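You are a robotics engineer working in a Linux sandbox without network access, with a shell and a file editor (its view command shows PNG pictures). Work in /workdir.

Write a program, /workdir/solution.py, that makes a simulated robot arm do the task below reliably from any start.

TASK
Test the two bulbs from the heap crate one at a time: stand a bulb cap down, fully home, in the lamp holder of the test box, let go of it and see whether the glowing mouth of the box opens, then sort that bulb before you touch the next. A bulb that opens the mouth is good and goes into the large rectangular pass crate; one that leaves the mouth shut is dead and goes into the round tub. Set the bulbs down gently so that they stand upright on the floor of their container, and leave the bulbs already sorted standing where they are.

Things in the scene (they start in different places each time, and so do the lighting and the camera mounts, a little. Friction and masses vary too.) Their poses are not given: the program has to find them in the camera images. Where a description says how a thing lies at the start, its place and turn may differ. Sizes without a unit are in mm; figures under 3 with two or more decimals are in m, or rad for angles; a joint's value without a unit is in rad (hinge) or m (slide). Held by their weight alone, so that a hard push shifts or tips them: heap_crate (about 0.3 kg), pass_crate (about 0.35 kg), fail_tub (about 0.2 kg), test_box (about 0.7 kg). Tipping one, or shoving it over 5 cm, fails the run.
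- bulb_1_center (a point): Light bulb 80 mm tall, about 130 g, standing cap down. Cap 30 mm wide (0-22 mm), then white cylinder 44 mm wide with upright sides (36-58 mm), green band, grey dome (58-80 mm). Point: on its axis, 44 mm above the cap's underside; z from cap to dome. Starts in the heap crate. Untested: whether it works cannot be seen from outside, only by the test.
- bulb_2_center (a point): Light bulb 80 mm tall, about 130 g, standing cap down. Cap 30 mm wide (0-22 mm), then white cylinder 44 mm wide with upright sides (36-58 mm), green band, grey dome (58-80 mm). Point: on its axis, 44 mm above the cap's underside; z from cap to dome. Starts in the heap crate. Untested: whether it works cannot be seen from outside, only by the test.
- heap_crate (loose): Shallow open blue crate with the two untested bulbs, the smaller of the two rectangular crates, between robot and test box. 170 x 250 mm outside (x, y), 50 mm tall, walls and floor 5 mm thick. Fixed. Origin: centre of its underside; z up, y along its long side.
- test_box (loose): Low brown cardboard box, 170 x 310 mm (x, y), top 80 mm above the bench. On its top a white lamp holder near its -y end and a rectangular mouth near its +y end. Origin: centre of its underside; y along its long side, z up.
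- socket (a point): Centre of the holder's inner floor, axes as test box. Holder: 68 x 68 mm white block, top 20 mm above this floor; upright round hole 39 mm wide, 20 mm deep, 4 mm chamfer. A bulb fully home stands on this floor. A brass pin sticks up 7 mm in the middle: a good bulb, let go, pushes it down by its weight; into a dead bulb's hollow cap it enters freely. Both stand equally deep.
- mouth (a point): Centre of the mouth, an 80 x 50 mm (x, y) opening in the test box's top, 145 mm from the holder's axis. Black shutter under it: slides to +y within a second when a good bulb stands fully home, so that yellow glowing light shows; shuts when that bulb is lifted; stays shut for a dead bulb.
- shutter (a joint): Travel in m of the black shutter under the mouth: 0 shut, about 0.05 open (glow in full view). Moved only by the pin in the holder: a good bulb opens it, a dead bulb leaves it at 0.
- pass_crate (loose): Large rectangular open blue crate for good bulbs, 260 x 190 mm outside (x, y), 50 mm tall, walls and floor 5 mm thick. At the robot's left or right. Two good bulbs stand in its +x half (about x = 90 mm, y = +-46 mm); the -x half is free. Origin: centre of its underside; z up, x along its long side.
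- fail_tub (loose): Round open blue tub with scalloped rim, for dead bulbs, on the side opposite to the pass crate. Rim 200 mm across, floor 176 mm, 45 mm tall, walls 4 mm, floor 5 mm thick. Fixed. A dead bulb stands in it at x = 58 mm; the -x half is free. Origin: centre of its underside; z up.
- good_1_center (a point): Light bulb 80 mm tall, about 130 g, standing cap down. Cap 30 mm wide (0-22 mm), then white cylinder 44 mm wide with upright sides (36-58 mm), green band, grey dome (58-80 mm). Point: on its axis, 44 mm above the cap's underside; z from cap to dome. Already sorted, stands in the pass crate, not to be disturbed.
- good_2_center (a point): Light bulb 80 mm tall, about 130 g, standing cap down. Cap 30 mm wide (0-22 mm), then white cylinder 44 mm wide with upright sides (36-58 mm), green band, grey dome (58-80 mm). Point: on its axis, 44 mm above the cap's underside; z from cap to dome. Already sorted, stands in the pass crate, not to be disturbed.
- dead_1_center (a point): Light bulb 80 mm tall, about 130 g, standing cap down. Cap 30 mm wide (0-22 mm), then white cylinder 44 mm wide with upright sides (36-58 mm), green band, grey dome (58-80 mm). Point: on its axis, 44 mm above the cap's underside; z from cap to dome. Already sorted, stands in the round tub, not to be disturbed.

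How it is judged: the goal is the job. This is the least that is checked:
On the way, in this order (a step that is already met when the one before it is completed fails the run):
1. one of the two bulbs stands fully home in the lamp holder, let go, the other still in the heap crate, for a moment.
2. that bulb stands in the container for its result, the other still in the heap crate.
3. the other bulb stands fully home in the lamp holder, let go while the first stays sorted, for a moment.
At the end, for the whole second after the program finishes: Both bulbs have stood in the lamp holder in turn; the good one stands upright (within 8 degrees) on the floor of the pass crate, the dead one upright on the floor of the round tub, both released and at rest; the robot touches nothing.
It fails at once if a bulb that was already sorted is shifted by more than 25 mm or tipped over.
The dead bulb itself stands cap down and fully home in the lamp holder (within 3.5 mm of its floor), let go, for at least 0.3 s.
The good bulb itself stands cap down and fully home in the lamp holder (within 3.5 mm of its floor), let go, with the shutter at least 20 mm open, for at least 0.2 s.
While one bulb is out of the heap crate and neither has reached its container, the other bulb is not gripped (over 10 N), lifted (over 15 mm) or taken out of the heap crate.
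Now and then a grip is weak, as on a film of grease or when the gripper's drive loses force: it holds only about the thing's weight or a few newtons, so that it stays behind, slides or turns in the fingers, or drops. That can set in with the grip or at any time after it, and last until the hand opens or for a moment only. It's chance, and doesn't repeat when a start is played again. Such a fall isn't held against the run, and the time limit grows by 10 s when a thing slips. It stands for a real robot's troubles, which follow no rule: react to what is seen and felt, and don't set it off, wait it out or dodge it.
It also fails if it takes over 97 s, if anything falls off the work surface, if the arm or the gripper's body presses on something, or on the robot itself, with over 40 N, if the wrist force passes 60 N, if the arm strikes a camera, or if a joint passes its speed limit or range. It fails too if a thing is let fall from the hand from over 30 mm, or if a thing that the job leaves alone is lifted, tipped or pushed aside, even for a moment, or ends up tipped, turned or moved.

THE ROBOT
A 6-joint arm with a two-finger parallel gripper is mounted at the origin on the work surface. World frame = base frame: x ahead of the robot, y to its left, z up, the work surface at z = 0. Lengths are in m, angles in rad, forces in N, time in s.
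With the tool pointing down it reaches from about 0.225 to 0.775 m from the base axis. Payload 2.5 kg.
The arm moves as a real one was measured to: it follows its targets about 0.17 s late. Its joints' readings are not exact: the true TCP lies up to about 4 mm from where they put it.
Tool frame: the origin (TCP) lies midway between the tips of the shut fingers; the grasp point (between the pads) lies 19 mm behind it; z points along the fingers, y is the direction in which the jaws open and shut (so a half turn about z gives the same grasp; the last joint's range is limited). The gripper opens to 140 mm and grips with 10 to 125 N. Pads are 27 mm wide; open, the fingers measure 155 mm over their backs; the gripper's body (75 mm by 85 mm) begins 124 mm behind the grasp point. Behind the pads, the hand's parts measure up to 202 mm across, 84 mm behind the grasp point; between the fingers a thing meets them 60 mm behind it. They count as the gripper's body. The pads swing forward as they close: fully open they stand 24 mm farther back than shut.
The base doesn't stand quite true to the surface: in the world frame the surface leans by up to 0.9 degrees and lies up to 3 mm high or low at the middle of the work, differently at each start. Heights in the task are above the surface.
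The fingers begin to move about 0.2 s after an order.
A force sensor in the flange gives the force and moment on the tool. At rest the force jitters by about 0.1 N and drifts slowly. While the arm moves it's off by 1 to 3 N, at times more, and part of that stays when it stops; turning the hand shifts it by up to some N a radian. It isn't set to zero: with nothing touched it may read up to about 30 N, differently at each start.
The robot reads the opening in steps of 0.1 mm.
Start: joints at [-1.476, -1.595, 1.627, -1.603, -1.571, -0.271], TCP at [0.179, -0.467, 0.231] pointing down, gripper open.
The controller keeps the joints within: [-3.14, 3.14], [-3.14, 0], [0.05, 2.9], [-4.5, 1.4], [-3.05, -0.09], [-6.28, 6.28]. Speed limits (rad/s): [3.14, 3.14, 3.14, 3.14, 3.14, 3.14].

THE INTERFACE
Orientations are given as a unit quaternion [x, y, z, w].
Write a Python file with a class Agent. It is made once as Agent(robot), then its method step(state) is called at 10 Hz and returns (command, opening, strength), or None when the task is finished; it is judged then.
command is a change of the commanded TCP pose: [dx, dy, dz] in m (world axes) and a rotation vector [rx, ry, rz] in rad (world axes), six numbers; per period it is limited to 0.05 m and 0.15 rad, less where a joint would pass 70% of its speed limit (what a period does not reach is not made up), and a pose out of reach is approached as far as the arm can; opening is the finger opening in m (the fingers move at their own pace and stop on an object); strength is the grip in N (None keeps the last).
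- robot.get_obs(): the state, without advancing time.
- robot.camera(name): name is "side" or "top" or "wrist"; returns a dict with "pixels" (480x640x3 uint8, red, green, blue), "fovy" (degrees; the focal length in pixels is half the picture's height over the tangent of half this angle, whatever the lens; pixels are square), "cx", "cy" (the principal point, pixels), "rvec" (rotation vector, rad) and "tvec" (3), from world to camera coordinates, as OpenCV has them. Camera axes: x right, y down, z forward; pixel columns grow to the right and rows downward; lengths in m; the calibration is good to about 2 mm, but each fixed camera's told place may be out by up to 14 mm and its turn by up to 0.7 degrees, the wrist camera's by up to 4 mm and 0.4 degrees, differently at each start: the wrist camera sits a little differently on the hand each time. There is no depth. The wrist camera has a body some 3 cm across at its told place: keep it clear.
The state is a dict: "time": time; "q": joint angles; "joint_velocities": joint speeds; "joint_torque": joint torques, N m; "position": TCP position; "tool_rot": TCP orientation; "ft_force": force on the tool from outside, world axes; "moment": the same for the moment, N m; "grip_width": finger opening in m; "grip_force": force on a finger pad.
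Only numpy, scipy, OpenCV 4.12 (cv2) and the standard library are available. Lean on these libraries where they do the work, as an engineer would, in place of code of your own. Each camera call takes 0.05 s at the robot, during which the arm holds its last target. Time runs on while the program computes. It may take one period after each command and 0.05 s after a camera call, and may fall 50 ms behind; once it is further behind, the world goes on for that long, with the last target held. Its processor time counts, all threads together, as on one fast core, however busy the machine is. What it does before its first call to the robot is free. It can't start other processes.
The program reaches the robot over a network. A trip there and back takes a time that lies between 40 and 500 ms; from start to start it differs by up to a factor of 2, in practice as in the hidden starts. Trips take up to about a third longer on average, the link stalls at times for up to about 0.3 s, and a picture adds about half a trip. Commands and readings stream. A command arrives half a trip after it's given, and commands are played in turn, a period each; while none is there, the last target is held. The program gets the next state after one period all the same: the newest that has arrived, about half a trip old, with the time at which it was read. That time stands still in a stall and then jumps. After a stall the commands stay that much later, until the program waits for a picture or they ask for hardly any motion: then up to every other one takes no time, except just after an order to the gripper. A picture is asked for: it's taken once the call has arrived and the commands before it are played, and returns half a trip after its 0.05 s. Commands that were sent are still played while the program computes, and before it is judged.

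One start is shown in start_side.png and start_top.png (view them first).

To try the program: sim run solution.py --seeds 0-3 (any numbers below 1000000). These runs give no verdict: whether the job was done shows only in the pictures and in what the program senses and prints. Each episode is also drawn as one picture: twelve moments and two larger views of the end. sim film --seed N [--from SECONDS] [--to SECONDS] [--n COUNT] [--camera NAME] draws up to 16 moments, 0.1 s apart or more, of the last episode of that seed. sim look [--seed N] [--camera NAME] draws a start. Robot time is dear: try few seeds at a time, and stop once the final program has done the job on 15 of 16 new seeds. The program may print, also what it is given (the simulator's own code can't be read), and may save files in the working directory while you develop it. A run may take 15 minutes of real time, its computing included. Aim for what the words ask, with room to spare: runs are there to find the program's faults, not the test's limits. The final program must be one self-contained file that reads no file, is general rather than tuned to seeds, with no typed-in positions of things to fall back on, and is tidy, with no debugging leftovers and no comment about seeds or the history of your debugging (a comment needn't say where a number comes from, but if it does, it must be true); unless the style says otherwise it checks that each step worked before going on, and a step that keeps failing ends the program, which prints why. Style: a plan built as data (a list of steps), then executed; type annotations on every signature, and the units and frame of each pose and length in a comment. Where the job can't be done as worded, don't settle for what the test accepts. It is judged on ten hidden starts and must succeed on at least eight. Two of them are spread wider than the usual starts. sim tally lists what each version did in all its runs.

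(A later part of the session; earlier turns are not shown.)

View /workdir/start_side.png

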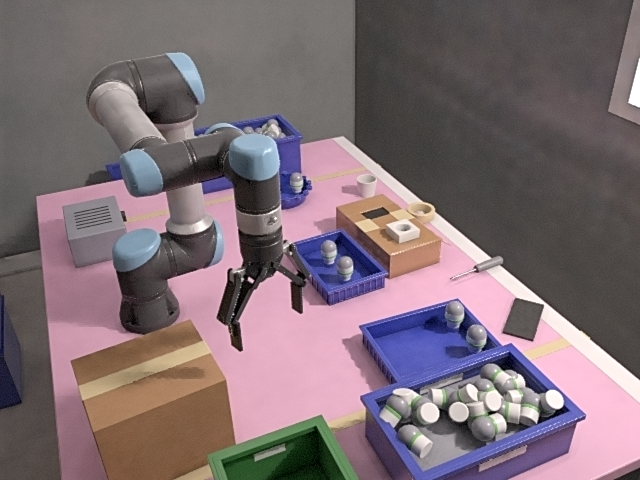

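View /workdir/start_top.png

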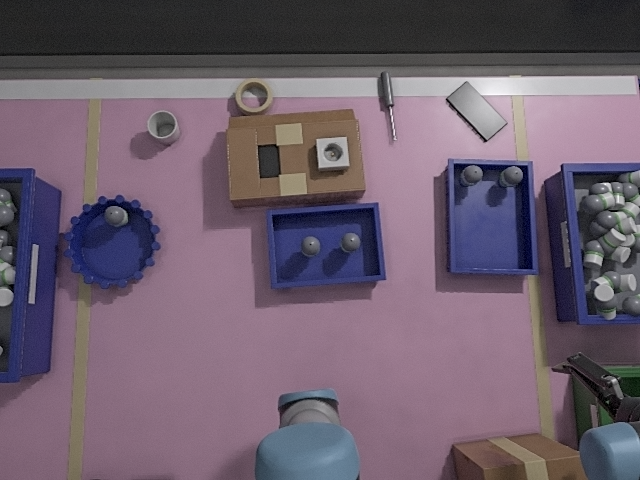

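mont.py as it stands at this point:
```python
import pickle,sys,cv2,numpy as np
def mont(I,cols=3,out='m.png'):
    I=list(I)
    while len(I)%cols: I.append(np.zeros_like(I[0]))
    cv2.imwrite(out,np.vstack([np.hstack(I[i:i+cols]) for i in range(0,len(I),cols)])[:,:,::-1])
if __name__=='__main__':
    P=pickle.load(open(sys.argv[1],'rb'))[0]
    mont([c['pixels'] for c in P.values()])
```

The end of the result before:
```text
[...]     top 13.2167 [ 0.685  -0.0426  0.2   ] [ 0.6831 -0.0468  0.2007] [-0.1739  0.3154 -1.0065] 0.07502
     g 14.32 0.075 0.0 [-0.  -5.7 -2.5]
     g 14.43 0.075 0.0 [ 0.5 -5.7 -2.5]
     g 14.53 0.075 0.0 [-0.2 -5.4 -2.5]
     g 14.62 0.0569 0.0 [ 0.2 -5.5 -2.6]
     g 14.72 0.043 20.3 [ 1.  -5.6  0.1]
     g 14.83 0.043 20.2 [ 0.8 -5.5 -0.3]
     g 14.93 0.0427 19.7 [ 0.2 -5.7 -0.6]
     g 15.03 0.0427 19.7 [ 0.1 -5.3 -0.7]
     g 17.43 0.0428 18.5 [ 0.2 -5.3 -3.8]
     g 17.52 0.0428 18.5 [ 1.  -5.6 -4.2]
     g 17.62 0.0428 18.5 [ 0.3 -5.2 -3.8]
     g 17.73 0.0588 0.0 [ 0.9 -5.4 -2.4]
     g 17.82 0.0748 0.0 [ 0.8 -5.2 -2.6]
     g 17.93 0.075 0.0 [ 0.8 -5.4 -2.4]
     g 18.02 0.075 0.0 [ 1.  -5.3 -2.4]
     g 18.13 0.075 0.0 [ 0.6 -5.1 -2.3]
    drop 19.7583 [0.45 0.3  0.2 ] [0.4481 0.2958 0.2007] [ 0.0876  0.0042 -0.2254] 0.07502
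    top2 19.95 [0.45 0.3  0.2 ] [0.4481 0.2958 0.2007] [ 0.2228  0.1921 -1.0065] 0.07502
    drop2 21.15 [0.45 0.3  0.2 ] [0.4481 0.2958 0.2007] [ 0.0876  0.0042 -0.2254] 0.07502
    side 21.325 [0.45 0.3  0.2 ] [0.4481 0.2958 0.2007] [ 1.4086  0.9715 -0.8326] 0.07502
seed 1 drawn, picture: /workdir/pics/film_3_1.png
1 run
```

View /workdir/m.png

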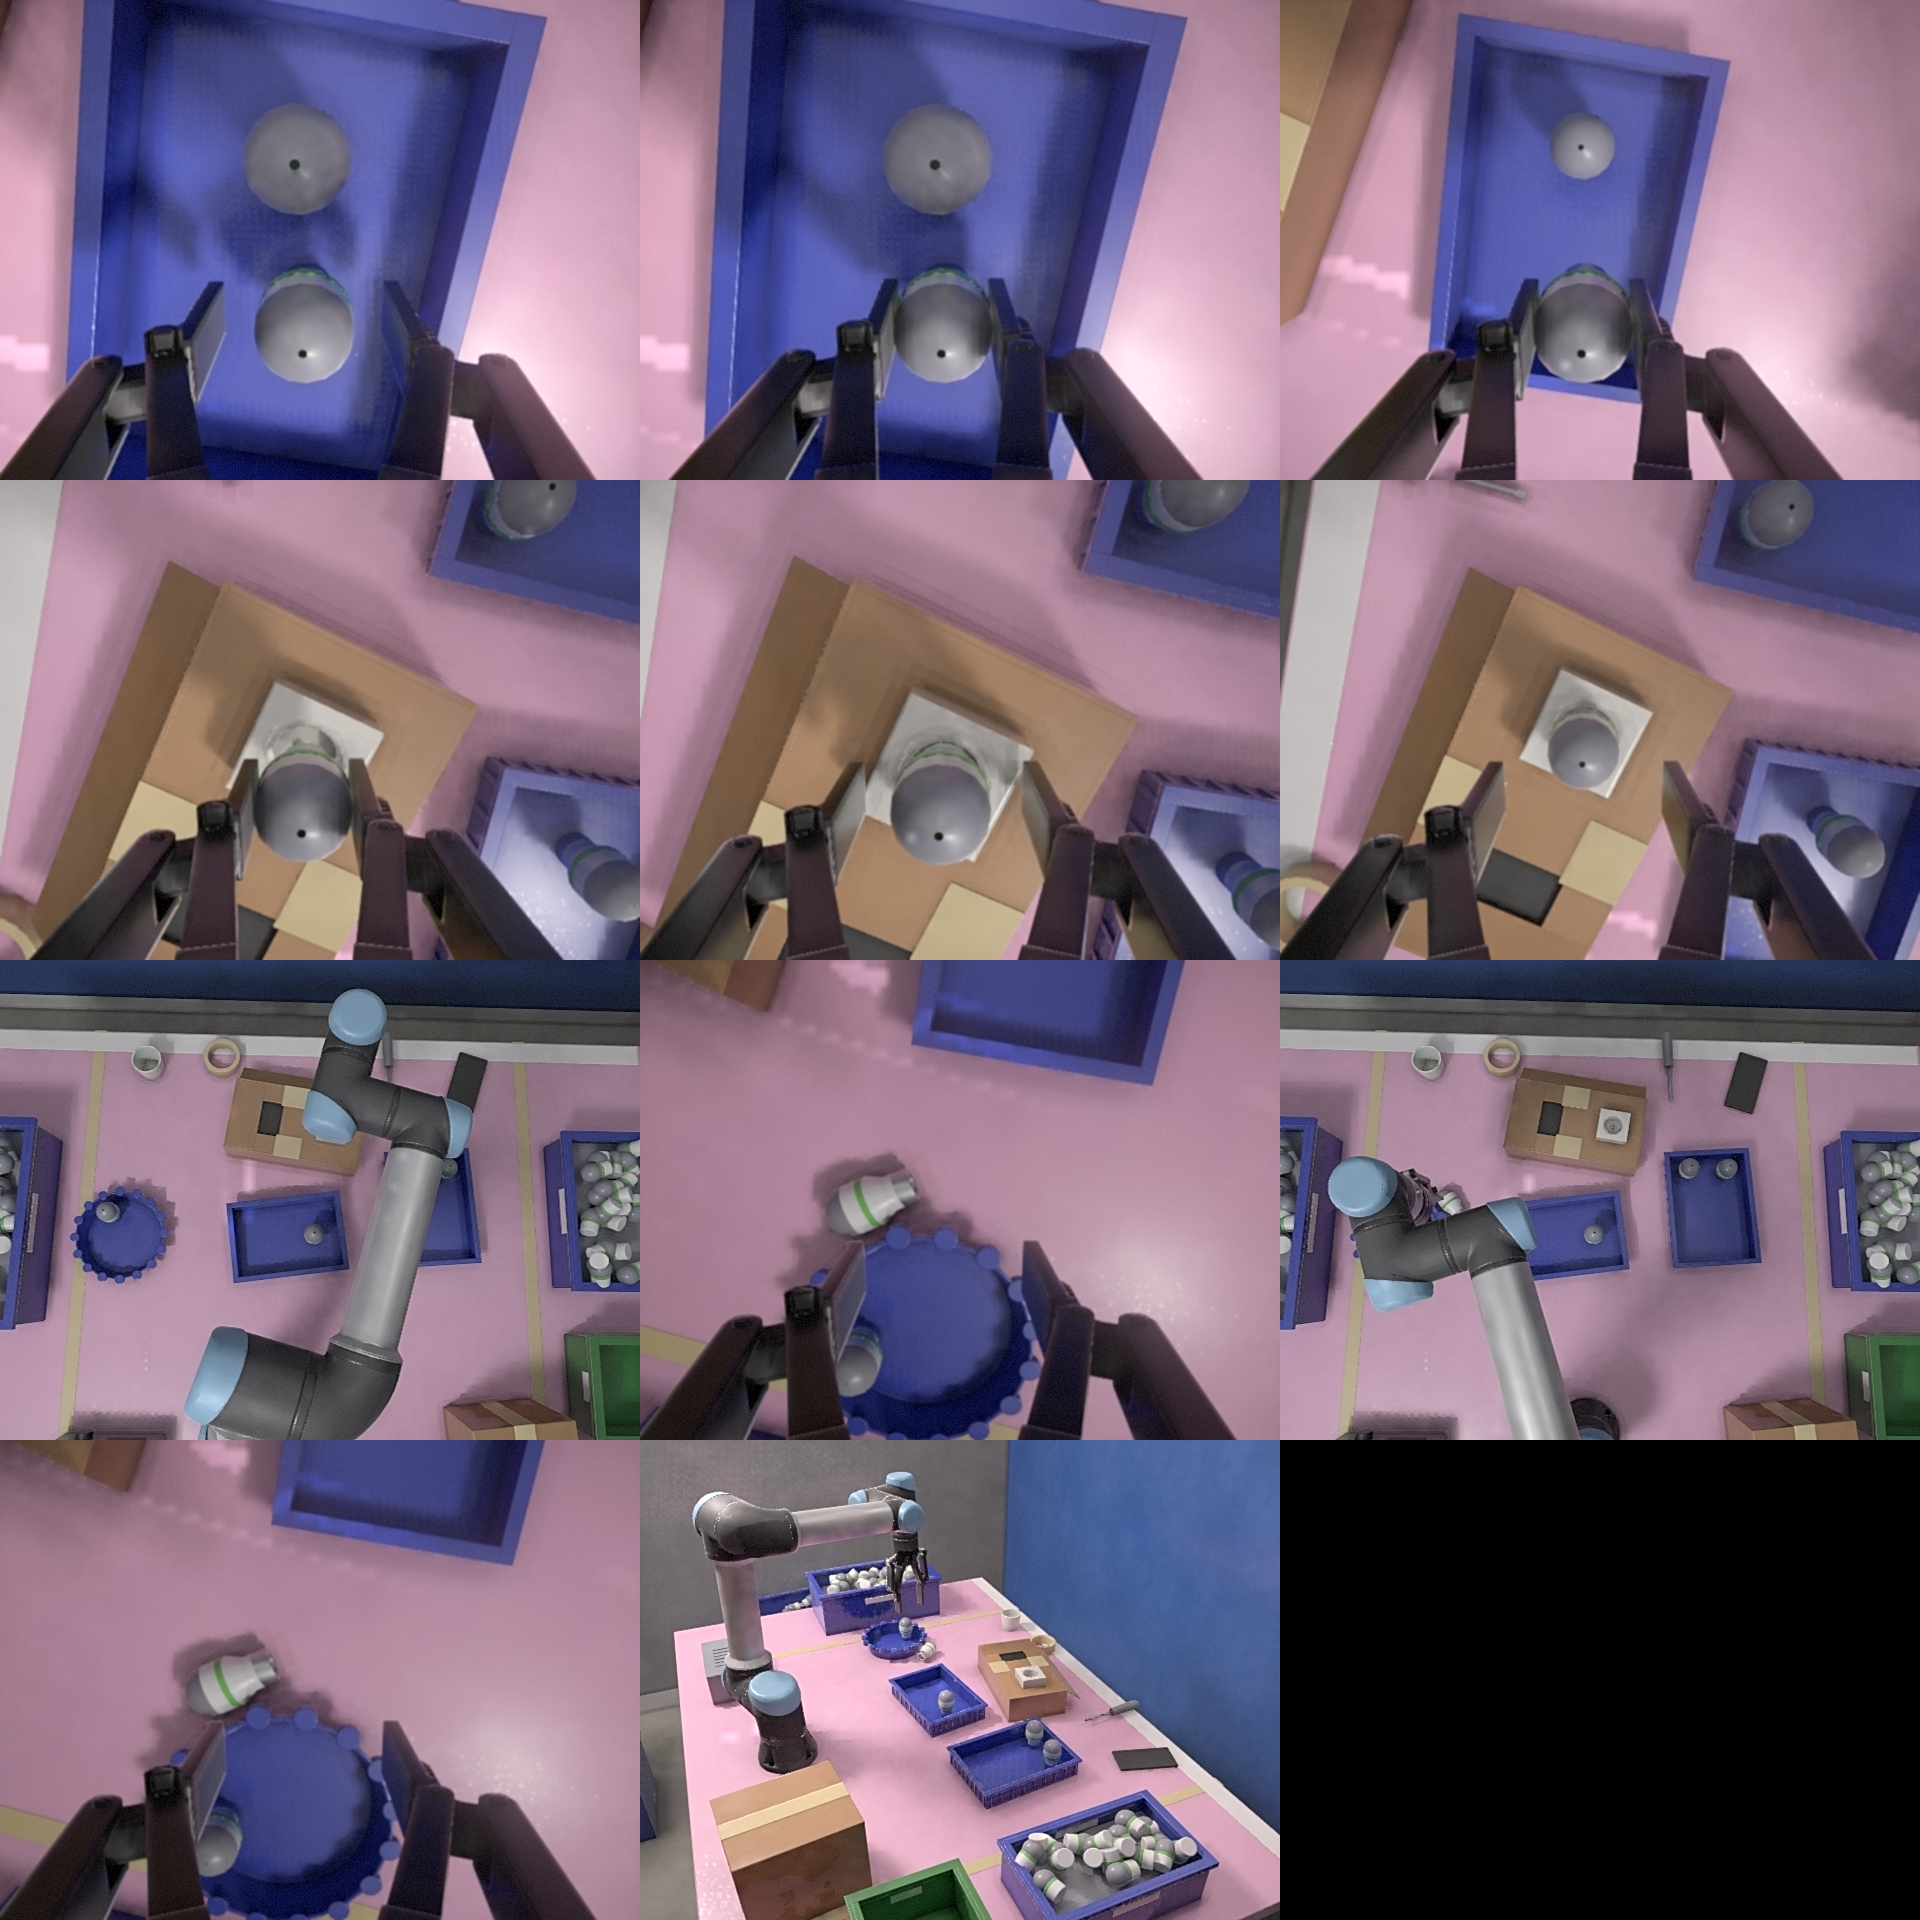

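```bash
cd /workdir; python3 -c "
import pickle,cv2,numpy as np
from mont import mont
P=pickle.load(open('d/p2.pkl','rb'))[0]
L=[('drop',232,242,60),('lift',301,325,80),('over',303,320,80),('rel',300,320,80),('test',303,262,60),('test',560,355,60)]
mont([cv2.resize(P[k]['pixels'][v-r:v+r,u-r:u+r],(560,560),interpolation=cv2.INTER_CUBIC) for k,u,v,r in L])
for k,pts in [('drop',[(200,252),(224,240),(235,238),(268,226),(150,200),(300,350)]),('lift',[(301,320),(270,330),(301,272),(301,130),(360,200),(560,380)]),('test',[(303,270),(345,235),(400,230),(400,350),(250,400),(590,420)])]:
  print(k,[P[k]['pixels'][v,u].tolist() for u,v in pts])
"
```

View /workdir/m.png

```text
drop [[105, 104, 110], [120, 146, 109], [174, 170, 170], [144, 143, 142], [173, 132, 153], [69, 73, 134]]
lift [[118, 117, 124], [74, 73, 79], [77, 89, 92], [127, 126, 138], [70, 74, 139], [188, 151, 169]]
test [[130, 128, 134], [191, 186, 180], [159, 128, 105], [100, 83, 64], [77, 75, 74], [64, 64, 90]]
```

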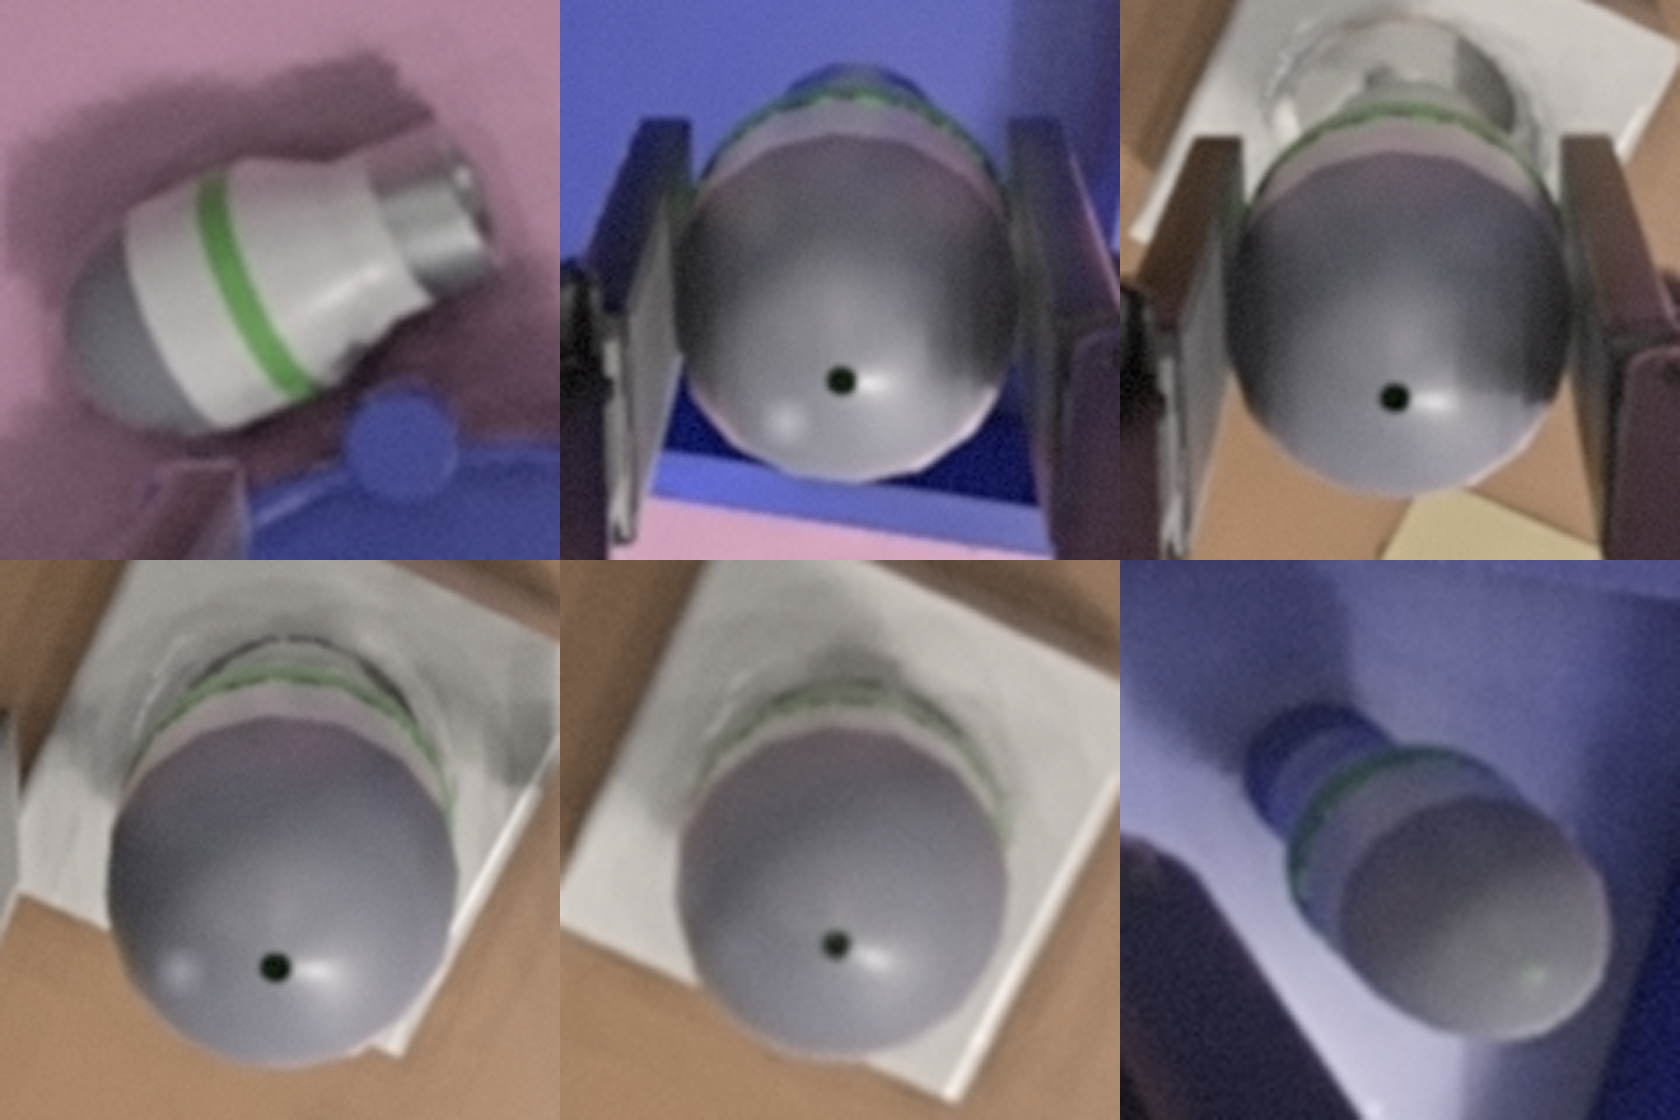

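```bash
cd /workdir; cat > part1.py <<'E'
"""Test two bulbs in the lamp holder, one at a time, and sort them by the result.

Units and frames: lengths are in m, angles in rad, forces in N and times in s.
Poses are in the world (base) frame unless a comment names another. The tool
frame has its origin at the TCP, z along the fingers and y along the jaws'
travel. A "hand pose" is [x, y, z, yaw, pitch]: the TCP (m, world), the heading
of the tool's x axis about world z (rad), and the tool's turn about its level
jaw axis away from pointing straight down (rad).
"""
from collections.abc import Callable, Generator, Sequence
from dataclasses import dataclass, field, replace
from functools import cached_property, partial
from typing import Any

import cv2
import numpy as np
from scipy.optimize import differential_evolution
from scipy.spatial.distance import cdist
from scipy.spatial.transform import Rotation

Array = np.ndarray
State = dict[str, Any]
Motion = Generator[Array, None, Any]  # yields one command (m, rad; world axes) per period

cv2.setNumThreads(1)
UP = np.array([0.0, 0.0, 1.0])

# Bulb (m): radii, and places along its axis from the dome's centre towards the apex.
BULB_RADIUS = 0.022
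DOME_RADIUS = 0.0215
CAP_RADIUS = 0.015
WAIST = -0.011  # middle of the white cylinder, where the bulb is gripped
BAND = -0.016
CAP_END = -0.058
FLANK = np.array([[-0.006, 0.022], [-0.013, 0.022], [-0.020, 0.022], [-0.028, 0.0195],
                  [-0.034, 0.017], [-0.043, 0.015], [-0.053, 0.015]])  # place, radius

# Furniture (m): sizes along each thing's own x and y, heights above the bench.
HEAP_SIZE = (0.170, 0.250)
PASS_SIZE = (0.260, 0.190)
TUB_SIZE = (0.200, 0.200)
BOX_SIZE = (0.170, 0.310)
HOLDER_SIZE = (0.068, 0.068)
CRATE_HEIGHT = 0.050
TUB_HEIGHT = 0.045
BOX_HEIGHT = 0.080
HOLDER_HEIGHT = 0.105
HOLDER_DEPTH = 0.020
FLOOR_THICKNESS = 0.005
MOUTH_OFFSET = 0.145  # from the holder's axis along the box's +y

# Plan view of the bench: rows run along world x, columns along world y.
MAP_CORNER = np.array([0.05, -0.72])  # m, world
MAP_CELL = 0.004  # m
MAP_SHAPE = (215, 360)  # cells

MIN_SHAPE_MATCH = 0.45  # least scores (no unit) that count as having seen a thing
MIN_RIM_SCORE = 0.45
MIN_BULB_SCORE = 0.45


class StepFailed(Exception):
    """A step's check shows that it did not work."""


# ---------------------------------------------------------------- geometry

def unit(vectors: Array) -> Array:
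    """Normalise along the last axis."""
    return vectors / (np.linalg.norm(vectors, axis=-1, keepdims=True) + 1e-12)


def angle_between(a: Array, b: Array) -> float:
    """Angle (rad) between two unit vectors."""
    return float(np.arccos(np.clip(a @ b, -1.0, 1.0)))


def heading(yaw: float | Array) -> Array:
    """Level unit vector(s), world, at yaw (rad) from world x."""
    return np.stack([np.cos(yaw), np.sin(yaw), np.zeros_like(yaw)], axis=-1)


@dataclass(frozen=True)
class BulbPose:
    """A bulb's pose; world frame, or tool frame where a comment says so."""
    centre: Array  # m, centre of the dome's sphere
    axis: Array  # unit vector from cap to dome

    @staticmethod
    def standing(foot: Array) -> "BulbPose":
        """Upright with the cap's underside at foot (m, world)."""
        return BulbPose(foot - CAP_END * UP, UP)

    def at(self, place: float) -> Array:
        """Point on the axis, place (m) from the dome's centre."""
        return self.centre + place * self.axis

    @property
    def tilt(self) -> float:
        """Angle (rad) from upright."""
        return angle_between(self.axis, UP)


@dataclass(frozen=True)
class Rim:
    """The level upper outline of a crate, the tub, the box or the holder."""
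    centre: Array  # m, world
    yaw: float  # rad, own x axis from world x
    size: tuple[float, float]  # m, along own x and y
    is_round: bool = False

    def margin(self, points: Array) -> Array:
        """How far (m) points (m, world) lie inside the outline, seen from above."""
        offset = points[..., :2] - self.centre[:2]
        if self.is_round:
            return self.size[0] / 2 - np.linalg.norm(offset, axis=-1)
        axes = heading(self.yaw + np.array([0.0, np.pi / 2]))[:, :2]
        return (np.array(self.size) / 2 - np.abs(offset @ axes.T)).min(axis=-1)

    def outline(self, per_side: int) -> tuple[Array, Array]:
        """Points (m, from the centre, world axes) on the outline and their outward normals."""
        if self.is_round:
            normals = heading(np.linspace(0, 2 * np.pi, 4 * per_side, endpoint=False))
            return normals * self.size[0] / 2, normals
        sides = np.repeat(np.arange(4) * np.pi / 2, per_side)
        along = np.tile((2 * np.arange(per_side) + 1) / per_side - 1, 4)[:, None]
        points = (heading(sides) + along * heading(sides + np.pi / 2)) * [*self.size, 0] / 2
        turn = Rotation.from_rotvec(self.yaw * UP)
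        return turn.apply(points), turn.apply(heading(sides))

    def grid(self, pitch: float, inset: float) -> Array:
        """Points (m, world) pitch (m) apart, at least inset (m) inside the outline."""
        ticks = np.arange(-max(self.size), max(self.size), pitch)
        points = self.centre + np.stack(np.meshgrid(ticks, ticks, [0.0]), -1).reshape(-1, 3)
        return points[self.margin(points) >= inset]


# -------------------------------------------------------------- perception

def blur(image: Array, sigma: float) -> Array:
    """Gaussian blur, sigma in pixels."""
    return cv2.GaussianBlur(image.astype(np.float32), (0, 0), sigma)


def sample(image: Array, pixels: Array) -> Array:
    """Bilinear look-up at an (n, m, 2) array of pixels."""
    return cv2.remap(image, pixels.astype(np.float32), None, cv2.INTER_LINEAR)


def map_points(height: float) -> Array:
    """The plan view's cell centres (m, world) at a height (m)."""
    cells = np.moveaxis(np.indices(MAP_SHAPE), 0, -1)
    return np.dstack([MAP_CORNER + MAP_CELL * cells, np.full(MAP_SHAPE, height)])


class View:
    """A calibrated picture with its colour cues, each from 0 to 1 per pixel."""

    def __init__(self, shot: dict[str, Any]) -> None:
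        self.rgb = blur(shot["pixels"], 0.7) + 1.0
        self.focal = self.rgb.shape[0] / 2 / np.tan(np.radians(shot["fovy"]) / 2)  # pixels
        self.principal = np.array([shot["cx"], shot["cy"]])  # pixels
        self.rotation = Rotation.from_rotvec(np.ravel(shot["rvec"])).as_matrix()  # world to camera
        self.origin = -self.rotation.T @ np.ravel(shot["tvec"])  # m, world

    def project(self, points: Array) -> Array:
        """Pixels (column, row) of points (m, world)."""
        local = (points - self.origin) @ self.rotation.T
        return self.principal + self.focal * local[..., :2] / local[..., 2:]

    def plan_view(self, image: Array, height: float) -> Array:
        """The image as it lies on the level plane at a height (m, world)."""
        return sample(image.astype(np.float32), self.project(map_points(height)))

    def contrast(self, points: Array, normals: Array, gaps: Sequence[float]) -> Array:
        """Colour step (0 to 1) across an outline (m, world), read gaps (pixels) to each side."""
        pixels = self.project(points)
        across = unit(self.project(points + 0.001 * normals) - pixels)
        steps = np.array([np.linalg.norm(sample(self.lab, pixels + gap * across)
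                                         - sample(self.lab, pixels - gap * across), axis=-1)
                          for gap in gaps])
        return (steps / (steps + 8.0)).mean(axis=0)

    @cached_property
    def lab(self) -> Array:
        """Lab colour with lightness played down, so that shadows count for less."""
        return cv2.cvtColor(self.rgb / 256, cv2.COLOR_RGB2Lab) * np.float32([0.7, 1, 1])

    @cached_property
    def hsv(self) -> Sequence[Array]:
        return cv2.split(cv2.cvtColor(self.rgb / 256, cv2.COLOR_RGB2HSV))

    @cached_property
    def blue(self) -> Array:
        return np.clip((1 - self.rgb[..., 0] / self.rgb[..., 2] - 0.1) / 0.2, 0, 1)

    @cached_property
    def brown(self) -> Array:
        hue, saturation, _ = self.hsv
        return np.float32((hue > 10) & (hue < 65) & (saturation > 0.15))

    @cached_property
    def grey(self) -> Array:
        """Grey or white, but not black."""
        _, saturation, value = self.hsv
        return np.clip((0.22 - saturation) / 0.12, 0, 1) * np.clip((value - 0.15) / 0.15, 0, 1)

    @cached_property
    def green(self) -> Array:
        red, green, blue = cv2.split(self.rgb)
        return blur(np.clip(((green - 0.8 * red - 0.2 * blue) / (green + 30) - 0.02) / 0.1, 0, 1), 1.5)

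    @cached_property
    def speck(self) -> Array:
        """Small dark spots on grey, like the one on a dome's apex."""
        value = self.hsv[2]
        surround = cv2.morphologyEx(value, cv2.MORPH_CLOSE, np.ones((13, 13), np.uint8))
        dark = 1 - value / surround
        return np.clip(3 * (blur(dark, 2.0) - blur(dark, 6.0)), 0, 1) * blur(self.grey, 6.0)


def match_shape(view: View, cue: Array, shape: Rim, yaws: Sequence[float],
                allowed: Array, name: str) -> Rim:
    """Find where the cue fills the shape and not its surroundings.

    The shape is tried at its own height, at each of yaws (rad) and in each allowed map cell.
    """
    height = shape.centre[2]
    image = view.plan_view(cue, height)
    half = int((np.hypot(*shape.size) / 2 + 0.02) / MAP_CELL)
    offsets = MAP_CELL * (np.moveaxis(np.indices((2 * half + 1,) * 2), 0, -1) - half)
    matches = []
    for yaw in yaws:
        margin = replace(shape, centre=np.zeros(3), yaw=yaw).margin(offsets)
        inside, outside = (margin >= 0) & (margin < 0.03), (margin < -0.003) & (margin > -0.016)
        kernel = np.float32(inside / inside.sum() - outside / outside.sum())
        match = cv2.filter2D(image, -1, kernel, borderType=cv2.BORDER_CONSTANT)
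        _, score, _, cell = cv2.minMaxLoc(match, np.uint8(allowed))
        matches.append((score, cell, yaw))
    score, (column, row), yaw = max(matches)
    if score < MIN_SHAPE_MATCH:
        raise StepFailed(f"the top camera does not show the {name}")
    return replace(shape, centre=map_points(height)[row, column], yaw=yaw)


def spot_bulbs(view: View, container: Rim, count: int) -> list[BulbPose]:
    """Rough poses of the bulbs that stand in a blue container, from the top camera."""
    dome = Rim((FLOOR_THICKNESS - CAP_END) * UP, 0.0, (2 * BULB_RADIUS,) * 2, True)
    cells = map_points(0.0)
    allowed = container.margin(cells) > BULB_RADIUS
    bulbs = []
    for _ in range(count):
        found = match_shape(view, 1 - view.blue, dome, [0.0], allowed, "bulbs")
        allowed &= found.margin(cells) < -0.8 * BULB_RADIUS
        bulbs.append(BulbPose(found.centre, UP))
    return bulbs


def maximise(score: Callable[[Array, Sequence[float]], Array], trials: Array) -> tuple[Array, float]:
    """Best parameters and their score, evolved from the most promising rows of trials.

    score takes rows of parameters and the gaps (pixels) at which edges are read.
    """
    result = differential_evolution(
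        lambda columns: -score(columns.T, (1.2, 3.5)),
        list(zip(trials.min(axis=0), trials.max(axis=0))),
        init=trials[np.argsort(-score(trials, (6.0,)))[:60]], strategy="randtobest1bin",
        mutation=(0.4, 0.9), recombination=0.9, maxiter=70, tol=0.001,
        vectorized=True, updating="deferred", polish=False, rng=0)
    return result.x, -float(result.fun)


def scatter(span: Sequence[float], count: int) -> Array:
    """Rows of parameters spread evenly within plus or minus span."""
    return np.random.default_rng(0).uniform(-1, 1, (count, len(span))) * span


def fit_rim(views: Sequence[View], guess: Rim, span: Sequence[float]) -> tuple[Rim, float]:
    """Fit a rim to the pictures' edges, within span (x, y, z in m, world; yaw in rad)."""
    points, normals = guess.outline(12)

    def score(rows: Array, gaps: Sequence[float]) -> Array:
        turns = Rotation.from_rotvec(-rows[:, 3:] * UP).as_matrix()
        placed = guess.centre + rows[:, None, :3] + points @ turns
        return np.mean([view.contrast(placed, normals @ turns, gaps) for view in views], axis=(0, 2))

    best, quality = maximise(score, scatter(span, 2000))
    return replace(guess, centre=guess.centre + best[:3], yaw=guess.yaw + best[3]), quality


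def bulb_likeness(view: View, centres: Array, axes: Array, gaps: Sequence[float]) -> Array:
    """Score bulb poses (rows of dome centres in m and of axes, world) against a picture."""
    centre, axis = centres[:, None], axes[:, None]
    eye = unit(view.origin - centre)
    side = unit(np.cross(axis, eye))
    front = np.cross(side, axis)  # across the axis, towards the camera
    crown = np.cross(eye, side)  # across the line of sight, towards the apex
    facing = np.sum(axis * eye, axis=-1)
    broadside = np.sum(axis * crown, axis=-1)

    def arc(middle: Array, spread: float, count: int) -> Array:
        angles = np.linspace(-spread, spread, count)[:, None]
        return np.cos(angles) * middle + np.sin(angles) * side

    def edges(points: Array, normals: Array, shown: Array | bool) -> Array:
        return np.sum(shown * (view.contrast(points, normals, gaps) - 0.4), axis=1)

    def cue(image: Array, points: Array) -> Array:
        return sample(image, view.project(points)).mean(axis=1)

    limb = arc(crown, 1.45, 12)
    outline = edges(centre + DOME_RADIUS * limb, limb, True)
    outline += edges(centre + DOME_RADIUS * arc(front, 1.45, 12),
                     arc(-crown, 1.45, 12) * np.abs(facing[..., None]) - 0.2 * crown, True)
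    place, radius = FLANK[:, :1], FLANK[:, 1:]
    clear_of_dome = np.hypot(place.T * broadside, radius.T) > BULB_RADIUS + 0.002
    for outward in (side, -side):
        outline += edges(centre + place * axis + radius * outward, outward, clear_of_dome)
    cap_edge = arc(np.sign(facing[..., None]) * front, 0.7, 3)
    outline += edges(centre + CAP_END * axis + CAP_RADIUS * cap_edge, -crown, broadside > 0.3)

    body = np.concatenate([0.014 * arc(crown, 2.6, 6),
                           BULB_RADIUS * eye + np.array([[-0.008], [-0.026]]) * axis], axis=1)
    band = cue(view.green, centre + BAND * axis + BULB_RADIUS * arc(front, 1.1, 9))
    apex = cue(view.speck, centre + BULB_RADIUS * axis) * (facing[:, 0] > 0.3)
    return outline / 24 + 0.3 * cue(view.grey, centre + body) + 0.3 * band + 0.15 * apex


def fit_bulb(views: Sequence[View], guess: BulbPose, span: Sequence[float], swing: float,
             others: Sequence[BulbPose] = ()) -> BulbPose | None:
    """The bulb's pose, or None if no bulb but the others is seen there.

    It is sought within span (x, y, z in m, world) and about swing (rad) of the guess.
    """
    onto_guess = Rotation.align_vectors(guess.axis, UP)[0]

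    def poses(rows: Array) -> tuple[Array, Array]:
        swings = Rotation.from_rotvec(np.pad(rows[:, 3:], ((0, 0), (0, 1))))
        return guess.centre + rows[:, :3], onto_guess.apply(swings.apply(UP))

    def score(rows: Array, gaps: Sequence[float]) -> Array:
        centres, axes = poses(rows)
        taken = sum(np.linalg.norm(centres - other.centre, axis=1) < 0.03 for other in others)
        return np.mean([bulb_likeness(view, centres, axes, gaps) for view in views], axis=0) - taken

    best, quality = maximise(score, scatter([*span, swing, swing], int(1500 * (1 + swing))))
    centres, axes = poses(best[None])
    return BulbPose(centres[0], axes[0]) if quality >= MIN_BULB_SCORE else None
E
cat > vis.py <<'E'
import cv2,numpy as np
def draw(S,view,pose,r=80,size=320):
    c=view.project(pose.at(-.01)); k=size/(2*r)
    M=np.array([[k,0,size/2-k*c[0]],[0,k,size/2-k*c[1]]])
    im=cv2.warpAffine(np.clip(view.rgb,0,255).astype(np.uint8),M,(size,size),flags=cv2.INTER_CUBIC)
    a=pose.axis;e=S.unit(view.origin-pose.centre);s=S.unit(np.cross(a,e));f=np.cross(s,a);cr=np.cross(e,s)
    t=np.linspace(-1.57,1.57,12)[:,None]
    for P,col in [(pose.centre+.0215*(np.cos(t)*cr+np.sin(t)*s),(255,0,0)),(pose.centre+.0215*(np.cos(t)*f+np.sin(t)*s),(255,0,0)),(pose.at(S.BAND)+.022*(np.cos(t)*f+np.sin(t)*s),(255,255,0)),(pose.at(-.058)+.015*(np.cos(2*t)*f+np.sin(2*t)*s),(0,255,255)),(pose.at(.022)[None],(255,0,0))]:
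        for p in view.project(P): cv2.circle(im,tuple(np.round(M@[*p,1]).astype(int).tolist()),1,col,-1)
    return im
E
cat > t2.py <<'E'
import pickle,time,numpy as np,part1 as S
from part1 import *
from vis import draw; from mont import mont
np.set_printoptions(precision=4,suppress=True)
m=S.maximise
def mm(*a):
    t=time.process_time();r=m(*a);print('   q %.2f t %.2f'%(r[1],time.process_time()-t),end=' ');return r
S.maximise=mm; S.MIN_BULB_SCORE=0
P={**pickle.load(open('d/p1.pkl','rb'))[0],**pickle.load(open('d/p2.pkl','rb'))[0]}
V={k:View(c) for k,c in P.items()}
I=[]
for ks,g,sw in [(['heapA','heapB'],[.41,.07,.063],.2),(['heapA','heapB'],[.41,.07,.063],2),(['heapA','heapC'],[.44,0,.063],.2),(['heapB'],[.41,.07,.063],.2),(['pre'],[.41,.07,.063],.6),(['grip'],[.41,.07,.063],.6),(['lift'],[.41,.07,.2],.6),(['over'],[.685,-.04,.17],.6),(['rel'],[.685,-.04,.14],.6),(['test'],[.685,-.04,.14],.6),(['drop'],[.51,.34,.03],2),(['drop'],[.53,.35,.03],2),(['sockA','sockB'],[.685,-.04,.14],2),(['sockC'],[.685,-.035,.16],1),(['drop'],[.25,.3,.03],2)]:
    vs=[V[k] for k in ks]
    p=fit_bulb(vs,BulbPose(np.array(g),UP),[.03,.03,.02],sw);print(ks,p.centre,p.axis,round(np.degrees(p.tilt),1));I.append(draw(S,vs[-1],p))
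mont(I,5)
for ks in (['sockA','sockB'],['sockA'],['sockB']):
    print(fit_rim([V[k] for k in ks],Rim(np.array([.673,-.033,.105]),-.1,HOLDER_SIZE),[.03,.03,.015,.15]))
E
python3 t2.py
```

View /workdir/m.png

```text
   q 0.70 t 0.24 ['heapA', 'heapB'] [0.4189 0.0644 0.066 ] [ 0.0191 -0.0093  0.9998] 1.2
   q 0.70 t 0.16 ['heapA', 'heapB'] [0.419  0.0644 0.0662] [ 0.0179 -0.0082  0.9998] 1.1
   q 0.64 t 0.10 ['heapA', 'heapC'] [ 0.4432 -0.0035  0.0635] [ 0.0211 -0.0476  0.9986] 3.0
   q 0.73 t 0.05 ['heapB'] [0.4192 0.0641 0.0676] [ 0.0042 -0.0156  0.9999] 0.9
   q 0.89 t 0.10 ['pre'] [0.4187 0.0638 0.068 ] [-0.011  -0.0375  0.9992] 2.2
   q 0.79 t 0.11 ['grip'] [0.4195 0.0639 0.0679] [ 0.0151 -0.062   0.998 ] 3.7
   q 0.72 t 0.09 ['lift'] [0.4193 0.0639 0.2026] [ 0.0108 -0.0212  0.9997] 1.4
   q 0.65 t 0.09 ['over'] [ 0.6844 -0.043   0.1765] [ 0.0102 -0.0237  0.9997] 1.5
   q 0.76 t 0.09 ['rel'] [ 0.6854 -0.0429  0.1472] [ 0.009  -0.026   0.9996] 1.6
   q 0.65 t 0.09 ['test'] [ 0.6852 -0.0419  0.1448] [0.0279 0.0339 0.999 ] 2.5
   q 0.72 t 0.13 ['drop'] [0.5236 0.3478 0.0119] [0.7397 0.6672 0.0876] 85.0
   q 0.72 t 0.09 ['drop'] [0.5237 0.348  0.0111] [0.7418 0.666  0.0787] 85.5
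   q 0.31 t 0.28 ['sockA', 'sockB'] [ 0.6701 -0.057   0.1204] [ 0.2062 -0.2972  0.9323] 21.2
   q 0.36 t 0.13 ['sockC'] [ 0.6778 -0.0559  0.1668] [-0.3522 -0.5519  0.7559] 40.9
   q 0.14 t 0.14 ['drop'] [0.2509 0.33   0.0499] [-0.4543  0.3905 -0.8007] 143.2
   q 0.72 t 0.05 (Rim(centre=array([ 0.685 , -0.0429,  0.1087]), yaw=np.float64(-0.14682999441230699), size=(0.068, 0.068), is_round=False), 0.7249682545661926)
   q 0.72 t 0.03 (Rim(centre=array([ 0.6848, -0.0428,  0.109 ]), yaw=np.float64(-0.14500358893707377), size=(0.068, 0.068), is_round=False), 0.722924530506134)
   q 0.73 t 0.03 (Rim(centre=array([ 0.6852, -0.0433,  0.1099]), yaw=np.float64(-0.147576158097447), size=(0.068, 0.068), is_round=False), 0.730431854724884)
```

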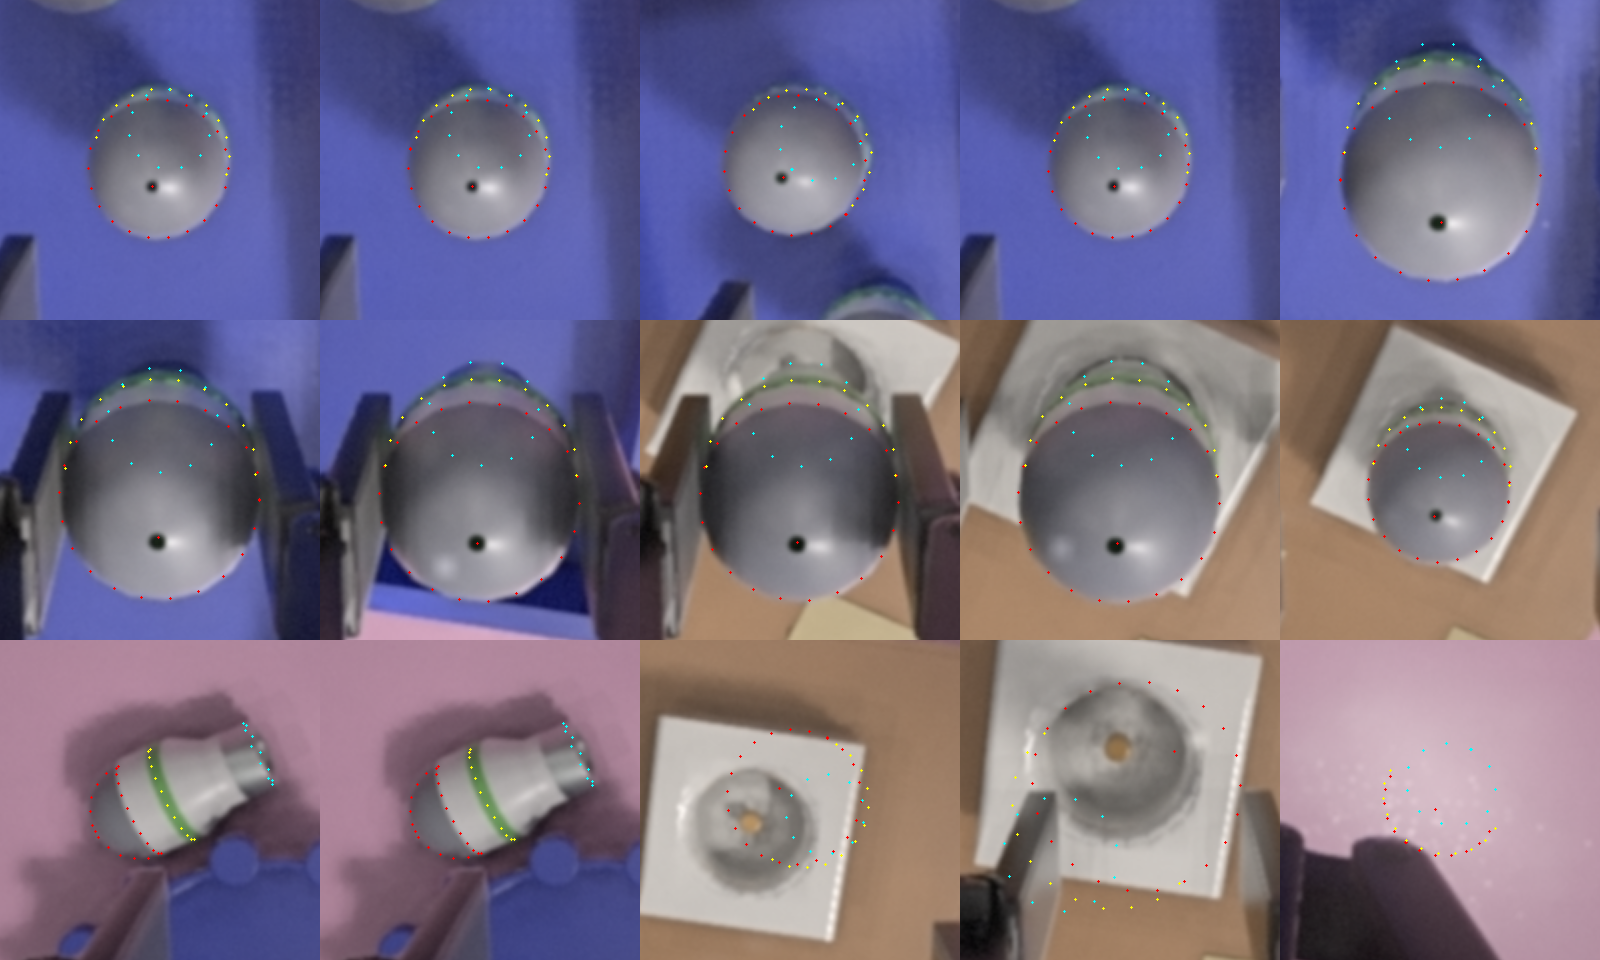

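```bash
cd /workdir; cat > t3.py <<'E'
import pickle,time,numpy as np,part1 as S
from part1 import *
from mont import mont
P={**pickle.load(open('d/p1.pkl','rb'))[0],**pickle.load(open('d/p2.pkl','rb'))[0]}
I=[]
for k,c,yaw in [('heapB',[.435,.05,.053],.12),('heapC',[.435,.05,.053],.12),('pass',[.505,-.275,.056],.05),('tub',[.435,.43,.043],0),('sockA',[.685+.0117,-.0429+.079,.084],-.147),('sockB',[.685+.0117,-.0429+.079,.084],-.147)]:
    v=View(P[k]); g=(np.indices((640,640))-320)/1600
    pts=np.array(c)+g[0][...,None]*heading(yaw)+g[1][...,None]*heading(yaw+np.pi/2)
    im=sample(v.rgb,v.project(pts)).clip(0,255).astype(np.uint8); im[::80]=255;im[:,::80]=255;im[315:325,::16]=255;im[::16,315:325]=255;I.append(im)
mont(I)
E
python3 t3.py
```

View /workdir/m.png

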